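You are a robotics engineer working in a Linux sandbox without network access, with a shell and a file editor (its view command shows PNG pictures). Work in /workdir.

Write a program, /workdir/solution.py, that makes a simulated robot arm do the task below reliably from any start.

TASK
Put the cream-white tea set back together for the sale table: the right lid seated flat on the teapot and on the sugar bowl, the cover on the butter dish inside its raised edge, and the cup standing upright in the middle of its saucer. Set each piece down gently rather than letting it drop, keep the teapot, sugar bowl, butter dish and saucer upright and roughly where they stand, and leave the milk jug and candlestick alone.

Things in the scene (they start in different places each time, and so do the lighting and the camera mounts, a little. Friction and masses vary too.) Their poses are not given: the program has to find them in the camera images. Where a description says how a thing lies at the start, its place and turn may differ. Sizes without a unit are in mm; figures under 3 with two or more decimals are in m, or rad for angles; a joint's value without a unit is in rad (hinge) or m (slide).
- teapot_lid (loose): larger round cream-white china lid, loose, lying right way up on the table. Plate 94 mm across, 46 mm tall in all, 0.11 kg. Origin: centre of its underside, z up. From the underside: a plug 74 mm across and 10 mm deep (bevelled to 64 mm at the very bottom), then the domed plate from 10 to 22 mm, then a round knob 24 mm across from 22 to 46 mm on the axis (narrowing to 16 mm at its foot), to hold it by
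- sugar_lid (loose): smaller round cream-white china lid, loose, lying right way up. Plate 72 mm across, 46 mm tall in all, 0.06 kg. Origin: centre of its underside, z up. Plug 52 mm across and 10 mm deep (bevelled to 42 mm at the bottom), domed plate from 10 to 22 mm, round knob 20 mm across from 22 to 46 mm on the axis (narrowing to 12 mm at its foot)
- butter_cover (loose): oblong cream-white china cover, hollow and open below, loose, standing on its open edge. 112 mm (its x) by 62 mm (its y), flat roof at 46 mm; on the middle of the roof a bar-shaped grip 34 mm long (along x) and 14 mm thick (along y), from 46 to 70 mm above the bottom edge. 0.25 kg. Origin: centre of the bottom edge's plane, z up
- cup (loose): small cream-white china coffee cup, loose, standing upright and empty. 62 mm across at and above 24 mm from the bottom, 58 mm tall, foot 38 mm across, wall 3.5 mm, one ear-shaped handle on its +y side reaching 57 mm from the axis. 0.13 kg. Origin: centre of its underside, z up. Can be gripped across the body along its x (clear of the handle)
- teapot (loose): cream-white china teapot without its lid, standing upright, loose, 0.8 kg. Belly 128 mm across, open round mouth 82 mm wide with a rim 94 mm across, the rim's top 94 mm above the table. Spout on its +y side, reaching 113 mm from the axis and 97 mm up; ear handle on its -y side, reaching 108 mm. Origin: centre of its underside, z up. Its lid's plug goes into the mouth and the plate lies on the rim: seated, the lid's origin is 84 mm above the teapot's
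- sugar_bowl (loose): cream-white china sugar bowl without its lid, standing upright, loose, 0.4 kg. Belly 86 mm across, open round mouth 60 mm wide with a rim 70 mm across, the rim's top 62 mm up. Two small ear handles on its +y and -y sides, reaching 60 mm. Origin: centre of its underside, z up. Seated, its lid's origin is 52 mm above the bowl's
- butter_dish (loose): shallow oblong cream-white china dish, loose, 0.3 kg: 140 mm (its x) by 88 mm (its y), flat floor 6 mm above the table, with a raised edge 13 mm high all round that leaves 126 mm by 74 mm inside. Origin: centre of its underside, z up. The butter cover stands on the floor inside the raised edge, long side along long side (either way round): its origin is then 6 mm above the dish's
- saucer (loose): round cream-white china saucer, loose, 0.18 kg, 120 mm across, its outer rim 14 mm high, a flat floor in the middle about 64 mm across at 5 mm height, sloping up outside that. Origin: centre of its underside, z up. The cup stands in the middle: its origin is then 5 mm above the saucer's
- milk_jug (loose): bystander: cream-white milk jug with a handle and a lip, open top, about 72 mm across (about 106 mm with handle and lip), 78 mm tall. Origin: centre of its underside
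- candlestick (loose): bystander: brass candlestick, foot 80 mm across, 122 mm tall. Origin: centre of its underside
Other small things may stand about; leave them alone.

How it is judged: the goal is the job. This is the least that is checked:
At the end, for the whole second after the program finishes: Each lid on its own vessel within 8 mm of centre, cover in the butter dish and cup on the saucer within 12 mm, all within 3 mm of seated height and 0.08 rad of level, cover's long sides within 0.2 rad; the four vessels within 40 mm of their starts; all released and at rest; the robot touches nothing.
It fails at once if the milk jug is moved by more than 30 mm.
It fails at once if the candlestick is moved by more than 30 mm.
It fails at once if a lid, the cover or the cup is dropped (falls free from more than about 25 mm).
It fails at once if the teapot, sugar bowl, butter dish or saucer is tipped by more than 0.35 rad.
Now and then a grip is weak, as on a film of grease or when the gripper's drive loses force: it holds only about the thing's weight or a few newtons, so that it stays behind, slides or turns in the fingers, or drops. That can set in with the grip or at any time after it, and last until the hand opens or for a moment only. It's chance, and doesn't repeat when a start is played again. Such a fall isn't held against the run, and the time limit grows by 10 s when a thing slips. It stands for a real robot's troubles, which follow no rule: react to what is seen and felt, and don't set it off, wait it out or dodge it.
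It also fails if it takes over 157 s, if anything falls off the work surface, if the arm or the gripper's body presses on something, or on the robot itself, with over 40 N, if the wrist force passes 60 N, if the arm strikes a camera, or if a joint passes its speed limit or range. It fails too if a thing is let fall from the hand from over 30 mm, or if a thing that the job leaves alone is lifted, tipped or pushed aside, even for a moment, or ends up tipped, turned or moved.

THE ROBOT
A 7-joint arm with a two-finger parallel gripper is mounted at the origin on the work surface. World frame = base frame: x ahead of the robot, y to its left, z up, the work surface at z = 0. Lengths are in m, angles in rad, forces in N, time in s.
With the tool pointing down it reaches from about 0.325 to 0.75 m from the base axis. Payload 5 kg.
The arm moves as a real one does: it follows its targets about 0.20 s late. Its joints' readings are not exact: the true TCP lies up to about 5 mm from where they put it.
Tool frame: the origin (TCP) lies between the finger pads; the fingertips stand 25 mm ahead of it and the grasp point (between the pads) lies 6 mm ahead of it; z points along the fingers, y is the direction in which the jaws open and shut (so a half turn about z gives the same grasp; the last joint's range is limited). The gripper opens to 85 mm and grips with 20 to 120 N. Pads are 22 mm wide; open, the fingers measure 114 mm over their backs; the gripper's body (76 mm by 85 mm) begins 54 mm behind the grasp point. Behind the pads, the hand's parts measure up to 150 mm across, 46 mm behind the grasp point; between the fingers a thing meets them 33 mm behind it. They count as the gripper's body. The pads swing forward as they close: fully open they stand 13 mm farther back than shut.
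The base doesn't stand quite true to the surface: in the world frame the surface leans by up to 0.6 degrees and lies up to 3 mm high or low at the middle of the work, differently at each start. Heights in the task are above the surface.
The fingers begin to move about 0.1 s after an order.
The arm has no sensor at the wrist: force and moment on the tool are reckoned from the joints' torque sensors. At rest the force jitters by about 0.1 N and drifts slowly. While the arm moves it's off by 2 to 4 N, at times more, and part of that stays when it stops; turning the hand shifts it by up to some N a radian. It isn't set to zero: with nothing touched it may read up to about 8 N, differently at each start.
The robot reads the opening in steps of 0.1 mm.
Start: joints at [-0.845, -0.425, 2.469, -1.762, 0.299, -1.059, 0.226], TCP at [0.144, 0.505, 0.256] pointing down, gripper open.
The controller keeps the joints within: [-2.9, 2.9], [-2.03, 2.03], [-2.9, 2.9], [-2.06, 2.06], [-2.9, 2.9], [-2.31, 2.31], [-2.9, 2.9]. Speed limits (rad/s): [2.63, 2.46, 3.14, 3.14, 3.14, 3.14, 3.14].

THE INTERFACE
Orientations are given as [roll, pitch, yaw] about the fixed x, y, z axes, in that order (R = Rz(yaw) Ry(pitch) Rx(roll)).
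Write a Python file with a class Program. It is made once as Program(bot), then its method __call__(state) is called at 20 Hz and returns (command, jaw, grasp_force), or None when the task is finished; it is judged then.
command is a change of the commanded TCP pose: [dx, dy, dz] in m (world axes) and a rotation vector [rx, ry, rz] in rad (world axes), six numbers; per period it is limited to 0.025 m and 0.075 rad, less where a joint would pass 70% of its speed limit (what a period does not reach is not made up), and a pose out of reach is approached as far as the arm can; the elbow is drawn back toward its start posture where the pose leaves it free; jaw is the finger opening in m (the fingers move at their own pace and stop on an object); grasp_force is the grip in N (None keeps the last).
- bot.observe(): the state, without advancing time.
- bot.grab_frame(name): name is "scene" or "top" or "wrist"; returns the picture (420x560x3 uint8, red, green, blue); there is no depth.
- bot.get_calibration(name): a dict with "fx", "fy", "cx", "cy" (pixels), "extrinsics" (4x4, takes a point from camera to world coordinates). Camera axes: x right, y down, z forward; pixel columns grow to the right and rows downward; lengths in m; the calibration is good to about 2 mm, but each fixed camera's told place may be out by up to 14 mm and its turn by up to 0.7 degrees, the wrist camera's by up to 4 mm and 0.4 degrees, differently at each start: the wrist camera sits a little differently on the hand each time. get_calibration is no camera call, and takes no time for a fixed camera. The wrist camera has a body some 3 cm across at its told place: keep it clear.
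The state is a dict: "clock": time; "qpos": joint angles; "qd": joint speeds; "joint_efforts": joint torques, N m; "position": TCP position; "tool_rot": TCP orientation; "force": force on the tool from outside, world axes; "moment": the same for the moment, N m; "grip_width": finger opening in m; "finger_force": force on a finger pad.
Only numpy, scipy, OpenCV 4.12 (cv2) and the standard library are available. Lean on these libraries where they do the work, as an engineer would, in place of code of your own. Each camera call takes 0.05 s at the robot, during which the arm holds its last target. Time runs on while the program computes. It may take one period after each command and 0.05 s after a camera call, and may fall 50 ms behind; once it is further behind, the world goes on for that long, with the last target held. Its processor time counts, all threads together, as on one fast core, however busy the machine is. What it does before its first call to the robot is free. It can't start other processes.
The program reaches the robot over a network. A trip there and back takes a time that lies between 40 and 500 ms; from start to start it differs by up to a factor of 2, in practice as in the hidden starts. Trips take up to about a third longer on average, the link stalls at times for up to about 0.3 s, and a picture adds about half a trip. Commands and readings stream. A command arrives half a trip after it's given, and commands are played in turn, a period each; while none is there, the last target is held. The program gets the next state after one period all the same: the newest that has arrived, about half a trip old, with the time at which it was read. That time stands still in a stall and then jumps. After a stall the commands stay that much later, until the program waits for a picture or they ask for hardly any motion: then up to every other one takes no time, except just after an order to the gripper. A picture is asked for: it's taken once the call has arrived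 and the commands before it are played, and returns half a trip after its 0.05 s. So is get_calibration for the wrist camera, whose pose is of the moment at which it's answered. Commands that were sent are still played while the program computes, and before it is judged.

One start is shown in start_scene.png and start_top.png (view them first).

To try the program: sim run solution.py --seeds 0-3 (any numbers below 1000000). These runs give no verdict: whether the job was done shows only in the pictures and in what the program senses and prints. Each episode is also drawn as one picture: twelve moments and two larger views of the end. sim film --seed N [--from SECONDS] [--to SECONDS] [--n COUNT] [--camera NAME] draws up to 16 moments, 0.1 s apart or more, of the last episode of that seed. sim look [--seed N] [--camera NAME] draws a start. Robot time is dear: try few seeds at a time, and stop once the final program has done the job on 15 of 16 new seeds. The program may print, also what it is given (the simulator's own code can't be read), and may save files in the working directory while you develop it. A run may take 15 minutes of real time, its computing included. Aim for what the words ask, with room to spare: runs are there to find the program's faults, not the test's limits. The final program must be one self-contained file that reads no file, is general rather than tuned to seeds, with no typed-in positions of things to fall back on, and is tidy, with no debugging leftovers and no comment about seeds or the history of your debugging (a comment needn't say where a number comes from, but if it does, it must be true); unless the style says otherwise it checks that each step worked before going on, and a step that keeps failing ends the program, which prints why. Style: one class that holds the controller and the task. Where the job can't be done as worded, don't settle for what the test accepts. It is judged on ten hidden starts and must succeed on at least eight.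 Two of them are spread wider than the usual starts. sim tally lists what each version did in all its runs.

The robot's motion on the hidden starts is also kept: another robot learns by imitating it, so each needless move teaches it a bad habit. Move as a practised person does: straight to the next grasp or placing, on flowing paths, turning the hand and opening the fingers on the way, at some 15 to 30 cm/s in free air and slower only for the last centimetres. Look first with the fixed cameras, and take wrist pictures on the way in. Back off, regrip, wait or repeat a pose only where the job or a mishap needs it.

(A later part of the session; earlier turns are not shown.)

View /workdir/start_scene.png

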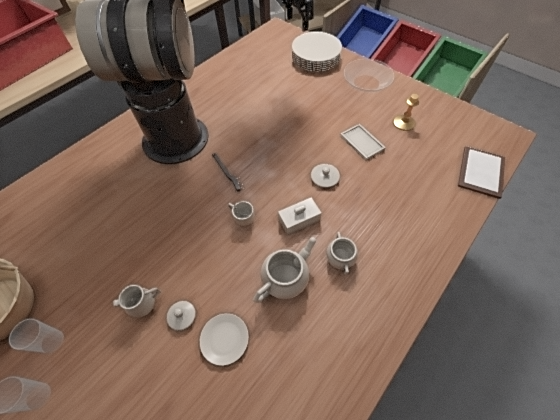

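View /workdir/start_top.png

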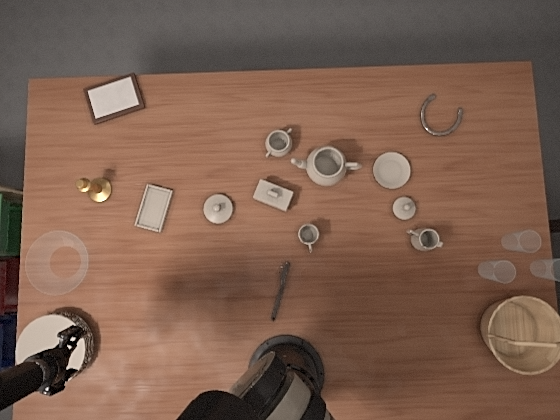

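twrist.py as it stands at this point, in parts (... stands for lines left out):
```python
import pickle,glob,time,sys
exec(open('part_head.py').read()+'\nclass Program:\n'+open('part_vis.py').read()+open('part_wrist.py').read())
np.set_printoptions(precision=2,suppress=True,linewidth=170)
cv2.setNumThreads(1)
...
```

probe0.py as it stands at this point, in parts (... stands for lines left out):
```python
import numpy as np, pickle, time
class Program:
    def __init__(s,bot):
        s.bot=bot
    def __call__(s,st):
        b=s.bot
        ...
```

```bash
cd /workdir; python3 - <<'E'
s=open('part_vis.py').read()
a=s.index('        yellow = np.clip');b=s.index('    def identify')
s=s[:a]+'''        yellow = (green - blue - 0.35 * (red - green)) / (green + 20)
        yellow = cv2.GaussianBlur(yellow, (0, 0), 6) - cv2.blur(yellow, (61, 61))
        _, best, _, at = cv2.minMaxLoc(yellow * view["work"])
        return self.unproject(view["camera"], at, 0.025)[:2] if best > 0.04 else None

'''+s[b:]
open('part_vis.py','w').write(s)
s=open('part_wrist.py').read()
s=s.replace("self.block((-40, 38), (-45, 45), (-75, -70))","self.block((-40, 33), (-45, 45), (-75, -70))").replace("(s * half, s * 80), (-60, tip - 42)","(s * half, s * 80), (-60, tip - 48)")
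s=s.replace("        return hand, agree\n","")
open('part_wrist.py','w').write(s)
s=open('part_head.py').read()
s=s.replace("(46.7, 12, 1)","(47, 13, 1)").replace("(35.8, 12, 1)","(36, 13, 1)").replace("[(27.5, 58, -1), (31, 58, 1)]","[(27.7, 58, -1), (30.8, 58, 1)]").replace("[(41, 94, -1), (47, 94, 1)]","[(41.2, 94, -1), (46.6, 94, 1)]").replace("[(30, 62, -1), (35, 62, 1)]","[(30.2, 62, -1), (34.7, 62, 1)]").replace("(59.7, 14, 1)","(60, 14, 1)")
s=s[:s.index('CANDLESTICK_RADIUS')]+'''WORK_RADII, WORK_AZIMUTH, WORK_DEPTH = (0.28, 0.90), 1.25, 0.84

# Upright cylinders (x, y, radius, height), in mm, that cover each thing.
BULK = {
    "teapot_lid": [(0, 0, 47, 18), (0, 0, 12, 46)],
    "sugar_lid": [(0, 0, 36, 18), (0, 0, 10, 46)],
    "butter_cover": [(-32, 0, 38, 46), (0, 0, 33, 46), (32, 0, 38, 46), (0, 0, 17, 70)],
    "cup": [(0, 0, 31, 58), (0, 44, 14, 54)],
    "teapot": [(0, 0, 64, 66), (0, 0, 52, 94), (0, 72, 18, 90), (0, -72, 18, 90),
               (0, 98, 17, 97), (0, -98, 17, 97)],
    "sugar_bowl": [(0, 0, 43, 62), (0, 50, 12, 56), (0, -50, 12, 56)],
    "butter_dish": [(-34, 0, 54, 13), (34, 0, 54, 13)],
    "saucer": [(0, 0, 60, 14)],
    "milk_jug": [(0, 0, 37, 78), (0, 46, 18, 78), (0, -46, 18, 78)],
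    "candlestick": [(0, 0, 48, 25), (0, 0, 34, 124)],
}

# seat: the piece's height on its vessel. pinch: the height that the pads' midline passes
# through. tips: the lowest the fingertips go. widths: across the grip along the piece's y, x.
# lean: the most the hand may lean. centred: how far off centre the piece may end.
JOBS = {
    "teapot_lid": dict(vessel="teapot", seat=0.084, pinch=0.038, tips=0.0255,
                       widths=(0.024, 0.024), lean=0.5, centred=0.007),
    "sugar_lid": dict(vessel="sugar_bowl", seat=0.052, pinch=0.038, tips=0.0255,
                      widths=(0.020, 0.020), lean=0.5, centred=0.007),
    "butter_cover": dict(vessel="butter_dish", seat=0.006, pinch=0.060, tips=0.0495,
                         widths=(0.014, 0.034), lean=0.6, centred=0.010),
    "cup": dict(vessel="saucer", seat=0.005, pinch=0.046, tips=0.029,
                widths=(0.062, 0.062), lean=0.4, centred=0.008),
}

# The arm's links, fitted to its joint and TCP readings: lengths and sideways offsets.
SHOULDER_HEIGHT, UPPER_ARM, FOREARM, TOOL_LENGTH = 0.3626, 0.4212, 0.3402, 0.3478
SHOULDER_OFFSET, ELBOW_OFFSET, WRIST_OFFSET = 0.1104, -0.0956, 0.0692
SWIVEL = 2.2  # joint 3, about where the controller puts it near the edge of the reach

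SPEED, TURN_RATE, JOINT_RATE, ACCELERATION = 0.28, 1.3, 1.2, 0.6
LEVER = np.array([1, 1, 1, 0.3, 0.3, 0.1])  # weighs angles against lengths
CLEARANCE = 0.028
GRIP_FORCE, JAW_OPEN, JAW_SLACK = 40.0, 0.085, 0.026
ATTEMPTS = 4
'''
open('part_head.py','w').write(s)
E
cat > part_plan.py <<'E'

    # ------------------------------------------------------------------ planning
    # A "way" is a tool pose as (x, y, z, side, lean, yaw). With side = lean = 0 the tool points
    # down; a positive lean tips the wrist toward the camera's side. Yaw is never wrapped.

    @staticmethod
    def rotations(ways):
        angles = ways[..., 3:].reshape(-1, 3) + (np.pi, 0, 0)
        return Rotation.from_euler("xyz", angles).as_matrix().reshape(ways.shape[:-1] + (3, 3))

    def tool_pose(self, way):
        pose = self.pose(way[:3])
        pose[:3, :3] = self.rotations(way)
        return pose

    def way_of(self, pose, near_yaw):
        side, lean, yaw = Rotation.from_matrix(pose[:3, :3] * (1, -1, -1)).as_euler("xyz")
        return np.r_[pose[:3, 3], side, lean, near_yaw + self.wrap(yaw - near_yaw)]

    @staticmethod
    def wrap(angle, period=2 * np.pi):
        return (angle + period / 2) % period - period / 2

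    def reach(self, ways):
        """Joints 1, 2, 4, 6 and 7 for these ways, and about how far (m) each is out of reach."""
        x_axis, y_axis, z_axis = np.moveaxis(self.rotations(ways), -1, 0)
        wrist = ways[..., :3] - TOOL_LENGTH * z_axis - (0, 0, SHOULDER_HEIGHT)
        hinge = np.cross((0, 0, 1), wrist)
        sin3, cos3 = np.sin(SWIVEL), np.cos(SWIVEL)
        a, b = 2 * UPPER_ARM * FOREARM, -2 * SHOULDER_OFFSET * FOREARM * sin3
        rest = (UPPER_ARM ** 2 + FOREARM ** 2 + ELBOW_OFFSET ** 2 + SHOULDER_OFFSET ** 2
                + 2 * SHOULDER_OFFSET * ELBOW_OFFSET * cos3)
        for _ in range(4):
            hinge /= np.linalg.norm(hinge, axis=-1, keepdims=True)
            end = wrist - WRIST_OFFSET * hinge
            stretch = ((end ** 2).sum(-1) - rest) / np.hypot(a, b)
            q4 = np.arctan2(b, a) - np.arccos(np.clip(stretch, -1, 1))
            fx, fy, fz = -np.sin(q4) * cos3, -np.sin(q4) * sin3, np.cos(q4)
            vx, vz = FOREARM * fx - ELBOW_OFFSET * sin3, FOREARM * fz + UPPER_ARM
            vy = FOREARM * fy + ELBOW_OFFSET * cos3 + SHOULDER_OFFSET
            q2 = np.arctan2(-vx, vz) - np.arccos(np.clip(end[..., 2] / np.hypot(vx, vz), -1, 1))
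            q1 = np.arctan2(end[..., 1], end[..., 0]) - np.arctan2(vy, vx * np.cos(q2) + vz * np.sin(q2))
            fx, fz = fx * np.cos(q2) + fz * np.sin(q2), fz * np.cos(q2) - fx * np.sin(q2)
            forearm = np.stack([fx * np.cos(q1) - fy * np.sin(q1),
                                fx * np.sin(q1) + fy * np.cos(q1), fz], -1)
            hinge = np.cross(z_axis, forearm)
        q6 = -np.arccos(np.clip((z_axis * forearm).sum(-1), -1, 1))
        rough = np.arctan2(wrist[..., 1], wrist[..., 0]) - ways[..., 5]
        q7 = rough + self.wrap(np.arctan2((hinge * x_axis).sum(-1), (hinge * y_axis).sum(-1)) - rough)
        excess = np.stack([0.6 * (-2.85 - q1), 0.3 * (-1.93 - q4), 0.2 * (stretch - 0.9),
                           0.2 * (q6 + 0.45), 0.2 * (-2.1 - q6), 0.1 * (abs(q7) - 2.5)])
        return np.stack([q1, q2, q4, q6, q7], -1), np.maximum(excess, 0).sum(0)

    def obstacles(self, without=()):
        """Cylinders (x, y, radius, top) for everything on the table."""
        rows = []
        for name in self.things.keys() - set(without):
            pose, bulk = self.things[name], np.array(BULK[name]) * MM
            centres = self.apply(pose, bulk * (1, 1, 0, 1) @ np.eye(4)[:, [0, 1, 3]])
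            rows.append(np.c_[centres[:, :2], bulk[:, 2], centres[:, 2]])
        return np.vstack(rows)

    def hand_balls(self, width, held=None):
        """Balls (x, y, z, radius) in the tool frame that cover the hand and a held piece."""
        half, tip = width / 2, self.tip_depth(width)
        balls = [(0, 0, -0.085, 0.048), (*self.mount[:3, 3], 0.025)]
        for s in (-1, 1):
            balls += [(0, s * (half + 0.005), tip - 0.009, 0.012),
                      (0, s * (half + 0.006), tip - 0.028, 0.015),
                      (0, s * (0.044 + 0.25 * half), -0.043, 0.022)]
        if held:
            name, grip = held
            hull = self.hulls[name]
            if "box" in SHAPES[name]:
                x, y, _ = SHAPES[name]["box"]
                low = self.block((-x, -x / 3, x / 3, x), (-y, 0, y), (0,))
            else:
                low = hull[:48:3]
            balls += [(*point, 0.002) for point in self.apply(grip, low)]
        return np.array(balls)

    def gaps(self, ways, balls, cylinders):
        """The least gap between the balls and each cylinder, at each way."""
        centres = ways[..., None, :3] + balls[:, :3] @ np.swapaxes(self.rotations(ways), -1, -2)
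        x, y, z = (c[..., None] for c in np.moveaxis(centres.astype(np.float32), -1, 0))
        cx, cy, radius, top = cylinders.astype(np.float32).T
        out, up = np.sqrt((x - cx) ** 2 + (y - cy) ** 2) - radius, z - top
        gap = np.sqrt(np.maximum(out, 0) ** 2 + np.maximum(up, 0) ** 2) + np.minimum(np.maximum(out, up), 0)
        return (gap - balls[:, 3:].astype(np.float32)).min(-2)

    def grip_width(self, name, pose, yaw):
        across = abs(self.wrap(yaw - self.yaw_of(pose), np.pi)) > np.pi / 4
        return JOBS[name]["widths"][int(across)]

    def pinch_way(self, name, pose, width, side, lean, yaw):
        """The way that pinches a piece standing at this pose. Angles may be arrays."""
        job = JOBS[name]
        ways = np.stack(np.broadcast_arrays(0.0, 0.0, 0.0, side, lean, yaw), -1)
        corner = 0.011 * abs(np.sin(lean)) + (width / 2 + 0.004) * abs(np.sin(side))
        beyond = (job["pinch"] - job["tips"] - corner) / np.cos(lean)
        back = np.asarray(self.tip_depth(width) - beyond)[..., None]
        ways[..., :3] = self.apply(pose, np.array([0, 0, job["pinch"]])) - back * self.rotations(ways)[..., 2]
        return ways

    def seat_pose(self, name):
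        job = JOBS[name]
        return self.things[job["vessel"]] @ self.pose((0, 0, job["seat"]))

    def stance_cost(self, ways, width, without):
        """Penalty for ways that are out of reach, here or just above, or close to other things."""
        above = ways + (0, 0, 0.08, 0, 0, 0)
        short = np.maximum(self.reach(ways)[1], self.reach(above)[1])
        balls = self.hand_balls(min(width + JAW_SLACK, JAW_OPEN))
        gap = self.gaps(ways, balls, self.obstacles(without)).min(-1)
        return short / 0.0015 + (np.maximum(0.022 - gap, 0) / 0.008) ** 2

    def choose_grasp(self, name):
        """Side, lean and yaw for picking a piece, and yaw for placing it."""
        job, pose, seat = JOBS[name], self.things[name], self.seat_pose(name)
        leans = np.arange(-job["lean"], job["lean"] + 0.01, 0.05)[:, None]
        turns = np.arange(-4, 5)
        if name == "butter_cover":
            picks, places = (self.wrap(self.yaw_of(p), np.pi) + np.arange(-8, 9) * np.pi / 2
                             for p in (pose, seat))
            crosswise = np.arange(-8, 9) % 2
            pairing = np.where(crosswise[:, None] == crosswise, 1.5 * crosswise, np.inf)
            awkward = np.zeros(len(picks))
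        else:
            picks = places = self.way[5] + np.arange(-20, 21) * 0.2
            picks, places = (self.way[5] + 0.2 * (np.round((np.arctan2(p[1, 3], p[0, 3]) - self.way[5]) / 0.2)
                                                  + np.arange(-14, 15)) for p in (pose, seat))
            pairing, awkward = 0, np.zeros(len(picks))
            if name == "cup":
                off = abs(self.wrap(picks - self.yaw_of(pose) - np.pi / 2, np.pi))
                awkward = np.where(off < 0.8, off ** 2, np.inf)
        best = (np.inf, None)
        widths = {self.grip_width(name, pose, yaw) for yaw in picks}
        for width in widths:
            usable = np.where([self.grip_width(name, pose, yaw) == width for yaw in picks], awkward, np.inf)
            place = self.stance_cost(self.pinch_way(name, seat, width, 0, leans, places), width,
                                     (name, job["vessel"]))
            travel = seat[:2, 3] - pose[:2, 3]
            trailing = np.maximum(-np.cos(places - np.arctan2(travel[1], travel[0])), 0)
            place += 0.6 * trailing + 3 * abs(leans) + 2 * np.maximum(-leans, 0)
            for side in (0, -0.1, 0.1):
                pick = self.stance_cost(self.pinch_way(name, pose, width, side, leans, picks), width, (name,))
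                pick += usable + 0.45 * abs(picks - self.way[5]) + 40 * abs(side)
                cost = pick[:, :, None] + place[:, None] + pairing + 0.45 * abs(picks[:, None] - places)
                i, j, k = np.unravel_index(np.argmin(cost), cost.shape)
                if cost[i, j, k] < best[0]:
                    best = cost[i, j, k], (side, leans[i, 0], picks[j], places[k])
                if best[0] < 4:
                    break
        self.grasp_cost = best[0]
        return best[1]

    def curves(self, start, goal, rise, fall, sweep, bulge, samples):
        """Smooth arches that leave start and meet goal vertically; the shape values broadcast.

        rise, fall: heights over the two ends. sweep: how far the descent swings in from
        behind the camera. bulge: (x, y) shift of the middle.
        """
        rise, fall, sweep = (np.asarray(v, float)[..., None] for v in (rise, fall, sweep))
        up = np.array([0, 0, 1.0, 0, 0, 0])
        behind = -np.array([np.cos(goal[5]), np.sin(goal[5]), 0, 0, 0, 0])
        turn = (goal - start) * (0, 0, 0, 1, 1, 1)
        bulge = np.asarray(bulge, float) @ np.eye(2, 6)
        first, last = start + rise * up + 0.1 * turn, goal + fall * up + sweep * behind
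        controls = np.broadcast_arrays(
            start, start + 0.4 * rise * up, first,
            (2 * first + last) / 3 + bulge + 0.03 * turn, (first + 2 * last) / 3 + bulge + 0.08 * turn,
            last, goal + np.minimum(0.45 * fall, 0.05) * up, goal)
        knots = np.r_[0, 0, 0, np.linspace(0, 1, 6), 1, 1, 1]
        basis = BSpline.design_matrix(np.linspace(0, 1, samples), knots, 3).toarray()
        return basis @ np.stack(controls, -2)

    def view_quality(self, ways, goal, target, mask):
        """How good a place each way is for the picture of target, a (name, pose, enough) triple."""
        name, pose, enough = target
        points = self.apply(pose, self.edges[name][0][::3])
        local = (points - ways[..., None, :3]) @ self.rotations(ways)
        share = self.look_up(mask, self.project(self.wrist_camera(np.eye(4)), local)).mean(-1)
        distance = np.linalg.norm(ways[..., :3] - goal[:3], axis=-1)
        quality = np.minimum(share / enough, 1) - 2 * distance - 0.3 * abs(ways[..., 5] - goal[5])
        return np.where(ways[..., 2] > goal[2] + 0.058, quality, -1)

    def plan_path(self, goal, width, held=None, target=None):
        """The shortest arch to goal that keeps clear and in reach, and where on it to look."""
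        start = self.way
        middle = (start + goal)[:2]
        outward = middle / np.linalg.norm(middle)
        bulges = np.array([outward * out + (0, left) for out in (0, 0.03, 0.06, 0.1, 0.15, 0.22, -0.04)
                           for left in (0, 0.04, 0.08, 0.14)])
        short = self.reach(self.curves(start, goal, 0.1, 0.1, 0, bulges, 26))[1]
        bulge = bulges[np.argmin(30 * short.mean(1) + np.linalg.norm(bulges, axis=1) / 4)]

        heights = np.array([0.07, 0.1, 0.13, 0.17, 0.22])
        rises = heights - np.clip(start[2] - 0.13, 0, 0.07)
        shapes = np.array(list(itertools.product(rises, heights, (0, 0.04, 0.09) if target else (0,))))
        paths = self.curves(start, goal, *shapes.T, bulge, 31)
        cylinders = self.obstacles(held[:1] if held else ())
        near = np.linalg.norm(paths[0, :, None, :2] - cylinders[:, :2], axis=-1).min(0) < 0.24
        table = (*goal[:2], 2.0, 0.025)
        gaps = self.gaps(paths, self.hand_balls(width, held), np.vstack([cylinders[near], table]))
        wanted = np.minimum(CLEARANCE, np.minimum(*(
            gaps[:, [i]] + 1.2 * np.linalg.norm(paths[..., :2] - end[:2], axis=-1)[..., None]
            for i, end in ((0, start), (-1, goal)))))
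        cost = np.linalg.norm(np.diff(paths[..., :3], axis=1), axis=-1).sum(1)
        cost += 600 * (np.maximum(wanted - gaps, 0) ** 2).max((1, 2)) * 10
        cost += 8 * self.reach(paths[:, ::2])[1].max(1)
        if target:
            mask = cv2.erode(self.hand_mask(width, held).astype(np.uint8), np.ones((9, 9), np.uint8))
            cost -= 0.5 * self.view_quality(paths[:, 15:], goal, target, mask).max(1)
        path = self.curves(start, goal, *shapes[np.argmin(cost)], bulge, 201)
        if not target:
            return path, None
        return path, 100 + np.argmax(self.view_quality(path[100:-10], goal, target, mask))

    def timed(self, path, last_speed=0.0, limit=SPEED):
        """The path as one way per period, with smooth speed. limit may vary along the path."""
        step = np.diff(path, axis=0)
        length = np.linalg.norm(step[:, :3], axis=1)
        ds = np.hypot(length, np.linalg.norm(step[:, 3:], axis=1) * SPEED / TURN_RATE) + 1e-7
        joint_time = abs(np.diff(self.reach(path)[0], axis=0)).max(1) / JOINT_RATE
        bend = np.linalg.norm(np.gradient(step[:, :3] / ds[:, None], axis=0), axis=1) / ds
        top = np.minimum(ds / (joint_time + 1e-9), np.sqrt(ACCELERATION / (bend + 1e-6)))
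        top = np.minimum(np.r_[0, top[1:], last_speed], limit)
        s = np.r_[0, np.cumsum(ds)]
        speed = np.sqrt((top ** 2 + 2 * ACCELERATION * abs(s[:, None] - s)).min(1))
        times = np.r_[0, np.cumsum(2 * ds / (speed[1:] + speed[:-1] + 1e-9))]
        progress = np.interp(np.arange(0, times[-1] + PERIOD, PERIOD), times, s)
        window = np.hanning(8)[1:-1]
        progress = np.cumsum(np.convolve(np.diff(progress), window / window.sum()))
        return np.stack([np.interp(progress, s, column) for column in path.T], 1)

    def job_order(self):
        def travel(order):
            stops = [self.way[:2]]
            for name in order:
                stops += [self.things[name][:2, 3], self.seat_pose(name)[:2, 3]]
            return np.linalg.norm(np.diff(stops, axis=0), axis=1).sum()
        return min(itertools.permutations(JOBS), key=travel)
E
cat > tplan.py <<'E'
import pickle,glob,time,sys,os
exec(open('part_head.py').read()+'\nclass Program:\n'+open('part_vis.py').read()+open('part_wrist.py').read()+open('part_plan.py').read())
np.set_printoptions(precision=2,suppress=True,linewidth=170)
cv2.setNumThreads(1)
p=Program();p.hulls={n:p.hull_points(n) for n in SHAPES};p.edges={n:p.edge_points(n) for n in SHAPES if n!='milk_jug'}
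D=[pickle.load(open(f,'rb')) for f in sorted(glob.glob('data/p0*'))]
d=D[0];st=d['st'];T=np.eye(4);T[:3,:3]=Rotation.from_euler('xyz',st['tool_rot']).as_matrix();T[:3,3]=st['position']
p.lens=d['wrist_cal'];p.mount=np.linalg.inv(T)@p.lens['extrinsics'];w0=p.way_of(T,1.3);print(w0,p.reach(w0),st['qpos'])
if not os.path.exists('layouts.pkl'):
    cal={n:dict(D[0][n+'_cal']) for n in ('top','scene')}
    for n in cal:
        E=np.array([d[n+'_cal']['extrinsics'] for d in D]);M=E.mean(0);M[:3,:3]=Rotation.from_matrix(E[:,:3,:3]).mean().as_matrix();cal[n]['extrinsics']=M
    for i in range(100,140):
        D.append({**{n:cv2.imread('looks/%s_%d.png'%(n,i))[...,::-1].copy() for n in cal},**{n+'_cal':cal[n] for n in cal}})
    L=[]
    for d in D:
        top,sc=(p.read_view(d[n],d[n+'_cal']) for n in ('top','scene'));F={n:v[1] for n,v in p.identify(top,sc,list(SHAPES)).items()};c=p.find_candlestick(top);print(c,len(F))
        F['candlestick']=p.pose((*c,0));L.append(F)
    pickle.dump(L,open('layouts.pkl','wb'))
L=pickle.load(open('layouts.pkl','rb'))
for n in L[0]:
    P=np.array([l[n][:2,3] for l in L]);r=np.hypot(*P.T);a=np.arctan2(P[:,1],P[:,0]);print(n,np.array([r.min(),r.max(),a.min(),a.max()]))
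for k,F in enumerate(L):
    p.things=dict(F);p.way=w0;row=[]
    for n in p.job_order():
        t=time.process_time();side,lean,y1,y2=p.choose_grasp(n);t=time.process_time()-t
        pose=p.things[n];w=p.grip_width(n,pose,y1);a=p.pinch_way(n,pose,w,side,lean,y1);b=p.pinch_way(n,p.seat_pose(n),w,0,lean,y2)
        t2=time.process_time();P1,i1=p.plan_path(a,min(w+.026,.085),None,(n,pose,.8));t2=time.process_time()-t2;p.way=a
        grip=np.linalg.inv(p.tool_pose(p.pinch_way(n,pose,w,0,lean,y1)))@pose;v=JOBS[n]['vessel']
        t3=time.process_time();P2,i2=p.plan_path(b,w,(n,grip),(v,p.things[v],.55));t3=time.process_time()-t3
        m=p.hand_mask(w,(n,grip));vis=p.look_up(m,p.project(p.wrist_camera(p.tool_pose(P2[i2])),p.apply(p.things[v],p.edges[v][0]))).mean()
        g=[p.gaps(x,p.hand_balls(min(w+.026,.085)),p.obstacles((n,v))).min()*1e3 for x in (P1,P2)]
        p.way=b;p.things[n]=p.tool_pose(b)@grip
        sh=np.array([p.reach(a)[1],p.reach(b)[1],p.reach(P1)[1].max(),p.reach(P2)[1].max()])*1e3
        if k<2 or p.grasp_cost>5.5 or sh.max()>8 or vis<.35 or min(g)<10: print(k,'%-12s c%.1f w%.3f'%(n,p.grasp_cost,w),np.array([side,lean,y1,y2]),'short',sh.round(),'gap',np.round(g),'vis %.2f'%vis,'look',(P2[i2]-b)[:3],'T %.1f %.1f'%(len(p.timed(P1))/20,len(p.timed(P2))/20),'cpu %.2f %.2f %.2f'%(t,t2,t3))
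E
OMP_NUM_THREADS=1 python3 tplan.py
```

```text
[ 0.14  0.5   0.26 -0.    0.    1.29] (array([-0.75, -0.57, -1.74, -1.1 , -0.  ]), np.float64(0.0)) [-0.85 -0.42  2.47 -1.76  0.3  -1.06  0.23]
[0.43 0.45] 9
[0.26 0.78] 9
[0.41 0.52] 9
[0.27 0.82] 9
[0.26 0.8 ] 9
[0.27 0.8 ] 9
[0.26 0.78] 9
[0.42 0.49] 9
[0.49 0.48] 9
[0.42 0.49] 9
[0.26 0.81] 9
[0.26 0.79] 9
[0.26 0.79] 9
[0.6  0.57] 9
[0.26 0.8 ] 9
[0.27 0.81] 9
[0.38 0.51] 9
[0.26 0.79] 9
[0.26 0.8 ] 9
[0.27 0.81] 9
[0.46 0.45] 9
[0.26 0.8 ] 9
[0.4  0.44] 9
[0.27 0.81] 9
[0.27 0.81] 9
[0.44 0.46] 9
[0.26 0.78] 9
[0.26 0.8 ] 9
[0.27 0.81] 9
[0.4  0.81] 9
[0.27 0.81] 9
[0.26 0.8 ] 9
[0.27 0.81] 9
[0.26 0.8 ] 9
[0.4  0.81] 9
[0.26 0.78] 9
[0.26 0.8 ] 9
[0.26 0.8 ] 9
[0.26 0.77] 9
[0.26 0.8 ] 9
[0.26 0.77] 9
[0.44 0.49] 9
[0.26 0.8 ] 9
[0.45 0.43] 9
[0.27 0.81] 9
[0.38 0.82] 9
[0.44 0.5 ] 9
[0.26 0.77] 9
[0.45 0.47] 9
[0.44 0.41] 9
[0.27 0.81] 9
[0.4  0.49] 9
[0.27 0.81] 9
[0.26 0.77] 9
[0.26 0.8 ] 9
[0.26 0.8 ] 9
teapot_lid [ 0.43  0.67 -0.87  0.84]
sugar_lid [ 0.42  0.61 -0.77  0.85]
butter_cover [ 0.42  0.59 -0.89  0.76]
cup [ 0.42  0.61 -0.87  0.77]
teapot [ 0.58  0.74 -0.68  0.73]
sugar_bowl [ 0.54  0.74 -0.69  0.73]
butter_dish [ 0.52  0.73 -0.69  0.72]
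saucer [ 0.54  0.73 -0.71  0.73]
milk_jug [ 0.58  0.82 -1.03 -0.76]
candlestick [0.59 0.91 0.75 1.26]
0 butter_cover c2.0 w0.014 [0.   0.25 0.45 1.3 ] short [0. 0. 0. 0.] gap [57. 57.] vis 0.32 look [-0.    0.    0.06] T 2.8 3.8 cpu 0.04 0.02 0.05
0 teapot_lid   c0.2 w0.024 [0.   0.05 1.1  1.1 ] short [0. 0. 0. 0.] gap [ 1. 27.] vis 0.61 look [-0.03 -0.03  0.06] T 2.1 2.6 cpu 0.01 0.02 0.04
0 sugar_lid    c0.6 w0.020 [0.   0.15 0.7  0.7 ] short [0. 0. 0. 0.] gap [ 4. 54.] vis 0.56 look [-0.01 -0.    0.06] T 2.4 2.2 cpu 0.01 0.03 0.05
0 cup          c0.0 w0.062 [ 0.  -0.   0.7  0.7] short [0. 0. 0. 0.] gap [21. 66.] vis 0.62 look [-0.   -0.01  0.06] T 2.1 2.0 cpu 0.01 0.03 0.04
1 sugar_lid    c1.0 w0.020 [0.   0.2  0.69 0.89] short [0. 0. 0. 0.] gap [89. 56.] vis 0.95 look [-0.03 -0.04  0.06] T 2.8 2.3 cpu 0.02 0.03 0.04
1 butter_cover c2.5 w0.014 [ 0.   -0.25 -0.57 -1.9 ] short [0. 0. 0. 0.] gap [ 3. 50.] vis 0.53 look [0.01 0.06 0.07] T 2.6 4.1 cpu 0.05 0.03 0.06
1 cup          c1.1 w0.062 [ 0.    0.15 -0.5  -0.5 ] short [0. 0. 0. 0.] gap [19. 64.] vis 0.66 look [-0.01 -0.02  0.06] T 2.7 3.1 cpu 0.02 0.03 0.05
1 teapot_lid   c0.0 w0.024 [ 0.  -0.  -0.5 -0.5] short [0. 0. 0. 0.] gap [-15.  97.] vis 0.60 look [-0.04  0.01  0.06] T 2.1 2.2 cpu 0.03 0.03 0.05
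2 butter_cover c3.3 w0.014 [ 0.    0.4  -0.45  1.24] short [0. 0. 0. 2.] gap [ 3. 39.] vis 0.56 look [-0.02  0.04  0.08] T 3.0 4.0 cpu 0.05 0.03 0.05
2 teapot_lid   c0.0 w0.024 [ 0.   -0.    1.24  1.24] short [0. 0. 0. 0.] gap [ 1. 60.] vis 0.60 look [-0.01 -0.04  0.06] T 2.1 2.1 cpu 0.02 0.04 0.05
3 butter_cover c0.5 w0.014 [0.   0.   0.85 0.91] short [0. 0. 0. 0.] gap [-19.  52.] vis 0.58 look [-0.03 -0.01  0.07] T 2.2 2.1 cpu 0.04 0.04 0.04
3 sugar_lid    c1.1 w0.020 [0.   0.25 0.11 0.11] short [0. 0. 0. 0.] gap [-1. 98.] vis 0.65 look [-0.01 -0.03  0.06] T 2.5 2.9 cpu 0.03 0.04 0.03
4 teapot_lid   c0.3 w0.024 [ 0.   -0.05  1.09  1.09] short [0. 0. 0. 0.] gap [ 8. 78.] vis 0.57 look [-0.02 -0.03  0.06] T 3.0 2.4 cpu 0.02 0.03 0.04
4 butter_cover c6.1 w0.034 [ 0.   -0.4  -3.14 -0.79] short [0. 0. 0. 3.] gap [-10.  68.] vis 0.59 look [-0.05  0.04  0.07] T 4.0 3.5 cpu 0.07 0.03 0.03
5 sugar_lid    c1.1 w0.020 [ 0.    0.25 -0.31 -0.31] short [0. 0. 0. 0.] gap [-17.  82.] vis 0.67 look [-0.02 -0.01  0.06] T 2.3 2.9 cpu 0.01 0.02 0.04
5 butter_cover c1.5 w0.014 [ 0.    0.2  -0.73  0.79] short [0. 0. 0. 0.] gap [  3. 127.] vis 0.33 look [-0.   -0.    0.06] T 2.3 2.9 cpu 0.03 0.03 0.03
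5 teapot_lid   c0.3 w0.024 [0.   0.1  0.79 0.79] short [0. 0. 0. 0.] gap [ 1. 88.] vis 0.61 look [-0.02 -0.03  0.06] T 2.1 2.4 cpu 0.02 0.04 0.06
6 butter_cover c6.8 w0.014 [ 0.   -0.2  -0.57 -1.45] short [4. 0. 6. 6.] gap [ 3. 34.] vis 0.57 look [-0.02  0.03  0.06] T 2.8 2.5 cpu 0.07 0.04 0.04
6 teapot_lid   c0.7 w0.024 [ 0.   -0.   -2.25 -1.85] short [0. 0. 0. 7.] gap [-15.  66.] vis 0.58 look [0.02 0.03 0.06] T 2.2 3.4 cpu 0.02 0.03 0.05
7 teapot_lid   c0.4 w0.024 [0.   0.1  0.69 0.89] short [0. 0. 0. 1.] gap [ 8. 50.] vis 0.58 look [-0.03 -0.02  0.06] T 2.5 2.2 cpu 0.02 0.04 0.05
7 butter_cover c1.7 w0.014 [ 0.    0.15 -0.39  1.  ] short [0. 0. 0. 0.] gap [ 1. 75.] vis 0.36 look [-0.01 -0.01  0.06] T 2.5 2.7 cpu 0.06 0.02 0.03
8 sugar_lid    c0.0 w0.020 [ 0.   -0.    0.49  0.49] short [0. 0. 0. 0.] gap [-17. 122.] vis 0.56 look [-0.02 -0.01  0.06] T 2.8 2.1 cpu 0.01 0.02 0.03
8 butter_cover c48.4 w0.014 [-0.1  -0.35 -1.18 -0.97] short [40.  0. 59. 57.] gap [ 3. 52.] vis 0.39 look [-0.03  0.05  0.06] T 3.6 3.0 cpu 0.04 0.02 0.02
9 sugar_lid    c0.4 w0.020 [ 0.   -0.    0.69  0.29] short [0. 0. 0. 0.] gap [ 4. 22.] vis 0.61 look [-0.03  0.    0.06] T 2.2 2.1 cpu 0.01 0.02 0.04
9 butter_cover c3.5 w0.034 [0.   0.5  0.45 1.45] short [0. 0. 0. 1.] gap [10. 57.] vis 0.53 look [-0.   -0.    0.07] T 2.8 2.9 cpu 0.03 0.03 0.03
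10 butter_cover c1.2 w0.014 [ 0.    0.    0.27 -1.45] short [0. 0. 0. 0.] gap [ 3. 55.] vis 0.56 look [-0.02  0.01  0.06] T 2.7 2.8 cpu 0.03 0.03 0.03
10 teapot_lid   c0.0 w0.024 [ 0.   -0.   -1.45 -1.45] short [0. 0. 0. 0.] gap [ 1. 69.] vis 0.57 look [-0.01  0.03  0.06] T 2.1 2.2 cpu 0.02 0.02 0.04
11 butter_cover c5.7 w0.014 [ 0.1   0.25  1.06 -0.85] short [0. 0. 0. 0.] gap [-18.  69.] vis 0.57 look [-0.02 -0.01  0.06] T 2.1 3.4 cpu 0.05 0.02 0.03
11 sugar_lid    c0.0 w0.020 [ 0.   -0.   -0.85 -0.85] short [0. 0. 0. 0.] gap [-1. 68.] vis 0.68 look [-0.03  0.03  0.06] T 2.3 1.9 cpu 0.01 0.02 0.04
11 teapot_lid   c0.6 w0.024 [ 0.    0.1  -0.85 -0.25] short [0. 0. 0. 0.] gap [  8. 102.] vis 0.58 look [-0.01 -0.06  0.06] T 2.2 3.1 cpu 0.01 0.02 0.04
12 butter_cover c1.9 w0.014 [0.   0.2  0.39 1.12] short [0. 0. 0. 0.] gap [ 1. 78.] vis 0.51 look [-0.02  0.03  0.1 ] T 2.7 3.5 cpu 0.03 0.02 0.03
12 sugar_lid    c0.8 w0.020 [ 0.    0.2  -0.08 -0.08] short [0. 0. 0. 0.] gap [-17.  61.] vis 0.69 look [-0.02 -0.02  0.06] T 2.2 3.0 cpu 0.01 0.02 0.03
13 sugar_lid    c0.1 w0.020 [ 0.   -0.    1.29  1.29] short [0. 0. 0. 0.] gap [-17.  51.] vis 0.75 look [-0.02 -0.04  0.06] T 2.1 2.2 cpu 0.01 0.02 0.04
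13 butter_cover c0.5 w0.014 [0.   0.   0.57 0.12] short [0. 0. 0. 0.] gap [ 3. 54.] vis 0.58 look [-0.   -0.03  0.06] T 2.1 3.6 cpu 0.02 0.03 0.04
13 teapot_lid   c0.0 w0.024 [ 0.   -0.    0.12  0.12] short [0. 0. 0. 0.] gap [  1. 141.] vis 0.60 look [-0.04 -0.    0.06] T 2.5 2.1 cpu 0.02 0.02 0.03
14 sugar_lid    c0.6 w0.020 [ 0.   -0.   -1.45 -1.45] short [0. 0. 0. 0.] gap [-1. 27.] vis 0.57 look [-0.01  0.02  0.06] T 2.4 3.5 cpu 0.02 0.03 0.04
14 teapot_lid   c0.0 w0.024 [ 0.   -0.   -1.45 -1.45] short [0. 0. 0. 0.] gap [  8. 106.] vis 0.56 look [-0.02  0.03  0.06] T 2.2 3.1 cpu 0.02 0.03 0.04
15 butter_cover c0.7 w0.014 [0.   0.   1.45 2.36] short [0. 0. 0. 0.] gap [-18.  54.] vis 0.57 look [-0.   -0.03  0.06] T 2.2 3.8 cpu 0.02 0.02 0.04
15 teapot_lid   c1.2 w0.024 [0.   0.15 0.96 0.96] short [0. 0. 0. 0.] gap [ 1. 95.] vis 0.58 look [-0.04 -0.01  0.06] T 2.5 3.0 cpu 0.02 0.03 0.05
15 sugar_lid    c0.1 w0.020 [0.   0.05 0.96 0.96] short [0. 0. 0. 0.] gap [ 4. 77.] vis 0.58 look [-0.01 -0.02  0.06] T 2.4 2.1 cpu 0.02 0.03 0.05
16 butter_cover c1.3 w0.014 [0.   0.35 1.   0.97] short [0. 0. 0. 0.] gap [ 3. 89.] vis 0.27 look [-0.05 -0.01  0.07] T 2.4 2.1 cpu 0.03 0.03 0.03
16 teapot_lid   c0.9 w0.024 [0.   0.2  0.37 0.37] short [0. 0. 0. 0.] gap [  1. 112.] vis 0.56 look [-0.02  0.06  0.06] T 2.4 3.0 cpu 0.02 0.02 0.04
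17 sugar_lid    c0.0 w0.020 [ 0.   -0.    0.51  0.51] short [0. 0. 0. 0.] gap [-1. 26.] vis 0.57 look [-0.01 -0.03  0.06] T 2.6 4.0 cpu 0.02 0.03 0.04
18 butter_cover c0.4 w0.014 [0.   0.   0.91 0.39] short [0. 0. 0. 0.] gap [ 3. 44.] vis 0.38 look [-0.02 -0.01  0.07] T 2.3 2.2 cpu 0.02 0.02 0.03
18 teapot_lid   c0.0 w0.024 [ 0.   -0.    0.59  0.59] short [0. 0. 0. 0.] gap [-15.  59.] vis 0.60 look [-0.03 -0.03  0.06] T 2.0 2.4 cpu 0.01 0.02 0.04
19 teapot_lid   c1.4 w0.024 [0.   0.2  1.29 1.49] short [0. 0. 0. 0.] gap [-15.  37.] vis 0.58 look [-0.   -0.03  0.06] T 2.5 3.3 cpu 0.01 0.02 0.05
19 sugar_lid    c0.4 w0.020 [ 0.   -0.    0.69  0.69] short [0. 0. 0. 0.] gap [ 4. 55.] vis 0.61 look [-0.03 -0.    0.06] T 2.3 2.6 cpu 0.01 0.02 0.04
19 butter_cover c0.3 w0.014 [0.   0.   0.18 0.  ] short [0. 0. 0. 0.] gap [ 3. 70.] vis 0.59 look [-0.03 -0.02  0.08] T 2.3 2.6 cpu 0.02 0.02 0.03
20 teapot_lid   c0.0 w0.024 [ 0.   -0.    0.29  0.29] short [0. 0. 0. 0.] gap [-15.  70.] vis 0.59 look [-0.04  0.01  0.06] T 2.1 2.6 cpu 0.01 0.02 0.03
20 butter_cover c1.2 w0.014 [ 0.    0.   -0.61  1.18] short [0. 0. 0. 0.] gap [ 1. 24.] vis 0.48 look [-0.   -0.03  0.07] T 2.2 3.7 cpu 0.02 0.02 0.03
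21 teapot_lid   c1.2 w0.024 [0.   0.2  1.09 1.09] short [0. 0. 0. 0.] gap [ 8. 97.] vis 0.49 look [-0.01 -0.01  0.07] T 2.2 3.0 cpu 0.01 0.02 0.04
22 butter_cover c1.3 w0.014 [ 0.    0.25 -0.12  0.73] short [0. 0. 0. 0.] gap [-18. 135.] vis 0.33 look [-0.   -0.    0.06] T 2.4 2.4 cpu 0.02 0.02 0.02
22 teapot_lid   c0.9 w0.024 [0.   0.2  0.13 0.13] short [0. 0. 0. 0.] gap [  1. 170.] vis 0.58 look [-0.03  0.01  0.06] T 2.9 2.4 cpu 0.01 0.02 0.03
23 sugar_lid    c1.8 w0.020 [ 0.    0.1  -0.71 -0.71] short [0. 0. 0. 0.] gap [ 4. 16.] vis 0.67 look [-0.03  0.    0.06] T 2.8 3.5 cpu 0.01 0.02 0.05
23 butter_cover c0.3 w0.014 [ 0.    0.   -0.91 -0.51] short [0. 0. 0. 0.] gap [ 3. 50.] vis 0.39 look [-0.02  0.02  0.07] T 2.0 2.6 cpu 0.03 0.03 0.03
24 butter_cover c0.2 w0.014 [0.   0.   1.39 1.69] short [0. 0. 0. 0.] gap [-18.  83.] vis 0.36 look [ 0.   -0.02  0.06] T 2.1 3.5 cpu 0.02 0.02 0.04
24 teapot_lid   c0.7 w0.024 [0.   0.15 1.09 1.09] short [0. 0. 0. 0.] gap [ 1. 61.] vis 0.58 look [-0.02 -0.02  0.06] T 2.5 2.3 cpu 0.01 0.02 0.04
25 sugar_lid    c0.6 w0.020 [ 0.    0.2  -0.31 -0.31] short [0. 0. 0. 0.] gap [-17.  71.] vis 0.56 look [-0.01 -0.    0.06] T 2.7 2.0 cpu 0.02 0.02 0.02
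25 teapot_lid   c0.3 w0.024 [ 0.    0.1  -0.31 -0.31] short [0. 0. 0. 0.] gap [  8. 103.] vis 0.65 look [-0.04  0.01  0.06] T 2.2 2.2 cpu 0.02 0.02 0.03
25 butter_cover c1.5 w0.014 [ 0.    0.3  -0.12  1.  ] short [0. 0. 0. 0.] gap [ 1. 57.] vis 0.39 look [-0.08  0.03  0.12] T 2.7 2.8 cpu 0.03 0.02 0.03
26 butter_cover c7.5 w0.014 [-0.1  -0.25 -2.3  -0.97] short [0. 0. 0. 0.] gap [79. 63.] vis 0.60 look [-0.01  0.05  0.06] T 4.2 3.5 cpu 0.05 0.03 0.04
26 sugar_lid    c0.3 w0.020 [ 0.    0.1  -0.97 -0.97] short [0. 0. 0. 0.] gap [ -1. 105.] vis 0.56 look [-0.03 -0.02  0.06] T 2.2 2.4 cpu 0.02 0.03 0.04
26 teapot_lid   c1.0 w0.024 [ 0.    0.2  -0.57 -0.37] short [0. 0. 0. 0.] gap [ 8. 92.] vis 0.55 look [-0.01 -0.05  0.06] T 2.2 3.1 cpu 0.02 0.03 0.05
27 sugar_lid    c1.0 w0.020 [0.   0.2  0.69 0.69] short [0. 0. 0. 0.] gap [ 4. 99.] vis 0.59 look [-0.02  0.04  0.06] T 2.5 2.9 cpu 0.02 0.03 0.04
27 butter_cover c0.8 w0.014 [ 0.   -0.05  1.36  0.85] short [0. 0. 0. 0.] gap [ 3. 72.] vis 0.43 look [-0.03 -0.03  0.07] T 2.3 2.2 cpu 0.03 0.03 0.04
28 sugar_lid    c0.0 w0.020 [ 0.   -0.    0.69  0.69] short [0. 0. 0. 0.] gap [ 4. 48.] vis 0.60 look [ 0.   -0.03  0.06] T 2.1 3.5 cpu 0.02 0.03 0.05
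28 butter_cover c3.1 w0.034 [ 0.    0.1  -0.51  0.33] short [0. 0. 0. 2.] gap [-10.  54.] vis 0.57 look [-0.03 -0.01  0.06] T 3.0 2.8 cpu 0.03 0.03 0.04
29 butter_cover c1.0 w0.014 [0.   0.1  0.06 1.3 ] short [0. 0. 0. 0.] gap [-20.  67.] vis 0.36 look [-0.   -0.02  0.07] T 2.1 3.3 cpu 0.03 0.03 0.05
29 sugar_lid    c0.9 w0.020 [0.   0.15 1.3  1.3 ] short [0. 0. 0. 0.] gap [-1. 51.] vis 0.55 look [-0.01 -0.01  0.07] T 2.2 3.5 cpu 0.02 0.04 0.07
29 teapot_lid   c1.0 w0.024 [0.   0.15 0.1  0.1 ] short [0. 0. 0. 0.] gap [  8. 117.] vis 0.58 look [-0.02 -0.03  0.06] T 2.5 2.8 cpu 0.02 0.03 0.04
30 sugar_lid    c0.2 w0.020 [0.   0.05 0.69 0.69] short [0. 0. 0. 0.] gap [ 4. 85.] vis 0.59 look [-0.02 -0.01  0.06] T 2.5 2.0 cpu 0.02 0.04 0.03
30 butter_cover c1.5 w0.014 [ 0.    0.    0.21 -0.79] short [0. 0. 0. 8.] gap [-19.  69.] vis 0.58 look [-0.02 -0.01  0.06] T 2.5 3.7 cpu 0.02 0.03 0.03
31 teapot_lid   c0.3 w0.024 [ 0.   -0.05  1.09  1.09] short [0. 0. 0. 0.] gap [-15. 105.] vis 0.57 look [-0.03 -0.03  0.06] T 2.5 2.4 cpu 0.02 0.02 0.04
31 butter_cover c3.5 w0.014 [ 0.    0.4  -0.57  1.51] short [0. 0. 0. 3.] gap [ 1. 53.] vis 0.47 look [-0.02  0.11  0.07] T 2.9 3.8 cpu 0.03 0.02 0.03
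31 sugar_lid    c1.8 w0.020 [ 0.    0.15 -0.29 -0.89] short [0. 0. 0. 0.] gap [ -1. 105.] vis 0.55 look [-0.02 -0.04  0.06] T 3.0 3.4 cpu 0.01 0.02 0.04
32 sugar_lid    c0.0 w0.020 [ 0.   -0.   -0.51 -0.51] short [0. 0. 0. 0.] gap [-17.  46.] vis 0.58 look [-0.03 -0.    0.06] T 2.3 2.0 cpu 0.02 0.03 0.04
32 butter_cover c0.9 w0.014 [ 0.    0.   -0.91  0.79] short [0. 0. 0. 0.] gap [ 3. 96.] vis 0.57 look [-0.   -0.03  0.06] T 2.4 3.4 cpu 0.03 0.03 0.05
32 teapot_lid   c0.0 w0.024 [ 0.   -0.    0.79  0.79] short [0. 0. 0. 0.] gap [ 1. 77.] vis 0.58 look [-0.   -0.04  0.06] T 2.1 2.9 cpu 0.02 0.02 0.03
33 sugar_lid    c0.0 w0.020 [ 0.   -0.    1.29  1.29] short [0. 0. 0. 0.] gap [ 4. 92.] vis 0.69 look [-0.01 -0.03  0.06] T 2.2 1.9 cpu 0.02 0.03 0.04
33 butter_cover c1.1 w0.014 [ 0.    0.   -0.27  1.36] short [0. 0. 0. 0.] gap [-18.  63.] vis 0.58 look [-0.03 -0.01  0.07] T 2.4 2.6 cpu 0.03 0.03 0.04
34 teapot_lid   c0.0 w0.024 [ 0.   -0.    0.89  0.89] short [0. 0. 0. 0.] gap [-15.  45.] vis 0.54 look [-0.01 -0.03  0.06] T 2.0 3.0 cpu 0.02 0.03 0.05
34 butter_cover c2.3 w0.014 [ 0.    0.2  -0.85 -1.63] short [0. 0. 0. 0.] gap [ 1. 75.] vis 0.34 look [0.   0.01 0.06] T 3.0 3.6 cpu 0.02 0.02 0.03
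35 sugar_lid    c0.7 w0.020 [ 0.   -0.    1.49  1.49] short [0. 0. 0. 3.] gap [-17.  70.] vis 0.47 look [-0.   -0.01  0.08] T 2.4 3.5 cpu 0.01 0.02 0.04
35 teapot_lid   c1.1 w0.024 [0.   0.25 0.69 0.69] short [0. 0. 0. 0.] gap [ 8. 62.] vis 0.58 look [-0.02 -0.01  0.06] T 2.4 2.7 cpu 0.02 0.03 0.04
35 butter_cover c1.6 w0.014 [ 0.    0.3   0.67 -0.79] short [0. 0. 0. 0.] gap [  1. 140.] vis 0.57 look [-0.08 -0.06  0.07] T 2.4 2.8 cpu 0.02 0.02 0.02
36 teapot_lid   c0.0 w0.024 [ 0.   -0.   -0.51 -0.51] short [0. 0. 0. 0.] gap [-15.  61.] vis 0.59 look [-0.03  0.02  0.06] T 2.0 2.0 cpu 0.02 0.02 0.04
36 butter_cover c1.1 w0.014 [0.   0.   0.57 1.84] short [0. 0. 0. 0.] gap [ 1. 62.] vis 0.59 look [-0.01 -0.04  0.07] T 2.6 4.0 cpu 0.02 0.02 0.04
36 sugar_lid    c1.1 w0.020 [0.   0.15 1.64 1.64] short [0. 0. 0. 0.] gap [-1. 28.] vis 0.58 look [-0.   -0.01  0.09] T 2.4 3.5 cpu 0.02 0.02 0.04
37 butter_cover c0.8 w0.014 [0.   0.   0.39 1.51] short [0. 0. 0. 0.] gap [-19.  94.] vis 0.59 look [-0.02 -0.03  0.07] T 2.1 2.5 cpu 0.02 0.02 0.02
37 sugar_lid    c0.9 w0.020 [0.   0.25 1.31 1.31] short [0. 0. 0. 0.] gap [-1. 41.] vis 0.57 look [-0.03  0.01  0.07] T 2.8 2.2 cpu 0.02 0.02 0.03
38 teapot_lid   c0.0 w0.024 [ 0.   -0.    1.49  1.49] short [0. 0. 0. 0.] gap [-15.  66.] vis 0.59 look [-0.01 -0.04  0.06] T 2.1 3.3 cpu 0.01 0.02 0.05
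38 sugar_lid    c0.5 w0.020 [ 0.   -0.    0.49  0.49] short [0. 0. 0. 0.] gap [ 4. 28.] vis 0.60 look [-0.03 -0.    0.06] T 2.3 2.6 cpu 0.02 0.02 0.04
38 butter_cover c0.7 w0.014 [ 0.    0.   -0.18  0.67] short [0. 0. 0. 0.] gap [ 3. 59.] vis 0.57 look [-0.01 -0.03  0.07] T 2.1 2.4 cpu 0.02 0.02 0.03
39 butter_cover c0.7 w0.014 [0.   0.1  0.   0.33] short [0. 0. 0. 0.] gap [-18.  82.] vis 0.36 look [-0.02 -0.01  0.06] T 2.1 2.4 cpu 0.02 0.02 0.03
39 sugar_lid    c0.0 w0.020 [ 0.   -0.    0.33  0.33] short [0. 0. 0. 0.] gap [-1. 46.] vis 0.64 look [-0.03 -0.01  0.06] T 2.0 3.2 cpu 0.01 0.02 0.04
39 teapot_lid   c0.4 w0.024 [ 0.   -0.   -0.27 -0.27] short [0. 0. 0. 0.] gap [ 8. 19.] vis 0.54 look [-0.03  0.01  0.06] T 2.0 2.4 cpu 0.01 0.02 0.03
40 butter_cover c3.1 w0.034 [ 0.    0.2  -0.33 -0.57] short [0. 0. 0. 0.] gap [-10. 108.] vis 0.58 look [-0.02 -0.03  0.06] T 3.2 3.0 cpu 0.02 0.02 0.02
40 teapot_lid   c0.4 w0.024 [ 0.    0.05 -0.57 -0.17] short [0. 0. 0. 0.] gap [ 1. 82.] vis 0.54 look [-0.03 -0.01  0.06] T 2.2 2.5 cpu 0.01 0.02 0.03
41 butter_cover c0.7 w0.014 [0.   0.   1.45 0.73] short [0. 0. 0. 0.] gap [ 1. 45.] vis 0.58 look [-0.01 -0.03  0.06] T 2.2 2.8 cpu 0.02 0.02 0.03
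41 sugar_lid    c1.1 w0.020 [0.   0.2  0.93 1.53] short [0. 0. 0. 0.] gap [-17.  32.] vis 0.56 look [-0.02  0.    0.06] T 3.2 2.1 cpu 0.01 0.02 0.03
42 teapot_lid   c0.0 w0.024 [ 0.   -0.    0.09  0.09] short [0. 0. 0. 0.] gap [-15.  98.] vis 0.57 look [-0.04  0.01  0.06] T 2.1 2.5 cpu 0.01 0.02 0.04
42 butter_cover c3.2 w0.014 [0.   0.25 1.45 1.18] short [0. 0. 0. 0.] gap [ 1. 83.] vis 0.57 look [-0.03  0.02  0.08] T 2.9 2.2 cpu 0.03 0.02 0.02
42 sugar_lid    c0.0 w0.020 [ 0.   -0.    1.18  1.18] short [0. 0. 0. 0.] gap [-1. 59.] vis 0.59 look [-0.01 -0.02  0.06] T 2.2 2.8 cpu 0.01 0.02 0.04
43 teapot_lid   c0.8 w0.024 [0.   0.1  1.29 1.29] short [ 0.  0.  0. 14.] gap [26. 26.] vis 0.60 look [-0.03 -0.02  0.06] T 2.3 4.0 cpu 0.02 0.03 0.04
43 cup          c6.2 w0.062 [-0.1   0.2  -1.11 -0.71] short [0. 0. 0. 0.] gap [18. 55.] vis 0.70 look [-0.   -0.    0.06] T 3.2 3.0 cpu 0.02 0.02 0.03
43 sugar_lid    c0.0 w0.020 [ 0.   -0.   -0.71 -0.71] short [0. 0. 0. 0.] gap [-17.  60.] vis 0.74 look [-0.03  0.03  0.06] T 2.0 2.5 cpu 0.01 0.02 0.04
43 butter_cover c0.9 w0.014 [ 0.    0.   -1.45 -1.36] short [0. 0. 0. 0.] gap [ 3. 71.] vis 0.52 look [-0.01 -0.    0.06] T 2.3 3.6 cpu 0.02 0.03 0.04
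44 sugar_lid    c0.0 w0.020 [ 0.   -0.    1.29  1.29] short [0. 0. 0. 0.] gap [  4. 139.] vis 0.67 look [-0.02 -0.03  0.06] T 2.4 2.0 cpu 0.02 0.02 0.02
44 butter_cover c3.1 w0.034 [0.   0.3  1.06 0.97] short [0. 0. 0. 3.] gap [10. 66.] vis 0.52 look [-0.01 -0.01  0.06] T 2.5 2.7 cpu 0.02 0.02 0.02
45 sugar_lid    c2.0 w0.020 [ 0.   -0.3  -2.31 -2.11] short [0. 0. 0. 0.] gap [-1. 29.] vis 0.57 look [-0.    0.04  0.06] T 2.2 3.2 cpu 0.01 0.02 0.03
45 teapot_lid   c0.0 w0.024 [ 0.   -0.    0.29  0.29] short [0. 0. 0. 0.] gap [-15.  40.] vis 0.57 look [ 0.   -0.05  0.06] T 2.1 3.9 cpu 0.02 0.02 0.04
46 butter_cover c8.5 w0.034 [-0.1   0.45 -1.36  0.67] short [0. 0. 0. 0.] gap [-10.  21.] vis 0.57 look [-0.    0.    0.09] T 2.3 3.6 cpu 0.04 0.02 0.04
46 sugar_lid    c1.0 w0.020 [0.   0.25 0.07 0.07] short [0. 0. 0. 0.] gap [-1. 53.] vis 0.73 look [-0.02 -0.03  0.06] T 2.4 3.2 cpu 0.01 0.03 0.04
47 butter_cover c0.9 w0.014 [0.   0.   0.91 2.02] short [0. 0. 0. 0.] gap [ 1. 44.] vis 0.57 look [-0.02 -0.02  0.06] T 2.2 2.7 cpu 0.02 0.02 0.03
47 sugar_lid    c0.5 w0.020 [ 0.   -0.05  1.42  1.42] short [0. 0. 0. 0.] gap [-1. 58.] vis 0.55 look [-0.01 -0.02  0.06] T 2.5 2.2 cpu 0.01 0.02 0.03
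48 butter_cover c1.9 w0.034 [0.   0.1  0.61 0.57] short [0. 0. 0. 4.] gap [-10.  31.] vis 0.57 look [-0.02 -0.02  0.07] T 2.4 3.3 cpu 0.03 0.02 0.03
48 sugar_lid    c0.3 w0.020 [0.   0.1  0.57 0.57] short [0. 0. 0. 0.] gap [-1. 37.] vis 0.54 look [-0.01 -0.02  0.06] T 2.1 2.2 cpu 0.01 0.02 0.03
49 butter_cover c2.3 w0.014 [ 0.    0.4  -0.79 -1.12] short [0. 0. 0. 0.] gap [91. 93.] vis 0.32 look [-0.07  0.01  0.07] T 3.1 2.0 cpu 0.03 0.02 0.03
49 sugar_lid    c0.0 w0.020 [ 0.   -0.    0.88  0.88] short [0. 0. 0. 0.] gap [-17.  58.] vis 0.57 look [-0.01 -0.02  0.06] T 2.0 2.9 cpu 0.01 0.02 0.04
49 teapot_lid   c0.0 w0.024 [ 0.   -0.    0.88  0.88] short [0. 0. 0. 0.] gap [  8. 101.] vis 0.57 look [-0.03 -0.02  0.06] T 2.5 2.2 cpu 0.02 0.03 0.03
50 sugar_lid    c0.0 w0.020 [ 0.  -0.   0.2  0.2] short [0. 0. 0. 0.] gap [-17.  30.] vis 0.59 look [-0.01 -0.03  0.06] T 2.0 2.3 cpu 0.02 0.02 0.04
50 teapot_lid   c0.0 w0.024 [ 0.  -0.   0.2  0.2] short [0. 0. 0. 0.] gap [ 8. 82.] vis 0.58 look [-0.03 -0.03  0.06] T 2.1 2.6 cpu 0.02 0.02 0.03
51 teapot_lid   c0.4 w0.024 [ 0.   -0.    0.49  0.49] short [0. 0. 8. 0.] gap [58. 58.] vis 0.55 look [-0.03 -0.    0.06] T 2.8 2.3 cpu 0.01 0.02 0.03
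51 sugar_lid    c0.5 w0.020 [ 0.   -0.05  0.09  0.09] short [0. 0. 0. 0.] gap [-17.  27.] vis 0.57 look [-0.02  0.03  0.06] T 2.1 2.2 cpu 0.01 0.02 0.03
51 butter_cover c0.9 w0.014 [0.   0.   1.45 2.08] short [0. 0. 0. 0.] gap [ 3. 66.] vis 0.44 look [ 0.01 -0.04  0.15] T 2.5 3.9 cpu 0.03 0.03 0.05
52 sugar_lid    c1.0 w0.020 [ 0.    0.2  -0.63 -0.63] short [0. 0. 0. 0.] gap [-1. 61.] vis 0.55 look [-0.01 -0.01  0.06] T 2.8 2.0 cpu 0.02 0.03 0.03
52 teapot_lid   c0.0 w0.024 [ 0.   -0.   -0.83 -0.83] short [0. 0. 0. 0.] gap [-15.  97.] vis 0.56 look [-0.03  0.01  0.06] T 2.1 2.4 cpu 0.01 0.03 0.04
53 sugar_lid    c0.0 w0.020 [ 0.   -0.    0.49  0.49] short [0. 0. 0. 0.] gap [-17.  73.] vis 0.58 look [-0.03  0.01  0.06] T 2.1 2.1 cpu 0.01 0.02 0.03
53 butter_cover c2.6 w0.014 [0.   0.6  1.18 0.85] short [0. 0. 0. 0.] gap [ 3. 85.] vis 0.53 look [-0.02  0.06  0.07] T 2.4 2.2 cpu 0.03 0.02 0.03
54 butter_cover c1.2 w0.014 [ 0.    0.05 -0.91  0.21] short [0. 0. 0. 0.] gap [ 1. 30.] vis 0.58 look [-0.01 -0.02  0.07] T 2.4 3.1 cpu 0.02 0.03 0.04
54 sugar_lid    c0.3 w0.020 [0.   0.1  0.21 0.21] short [0. 0. 0. 0.] gap [-1. 44.] vis 0.56 look [-0.01  0.03  0.06] T 2.2 2.2 cpu 0.01 0.02 0.04
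55 sugar_lid    c0.1 w0.020 [ 0.   -0.   -0.73 -0.73] short [0. 0. 0. 0.] gap [-1. 49.] vis 0.56 look [-0.02 -0.03  0.06] T 2.4 3.2 cpu 0.01 0.02 0.04
55 teapot_lid   c0.7 w0.024 [ 0.    0.15 -0.73 -0.53] short [0. 0. 0. 0.] gap [-15.  88.] vis 0.58 look [-0.03 -0.02  0.06] T 2.1 3.5 cpu 0.02 0.02 0.05
```

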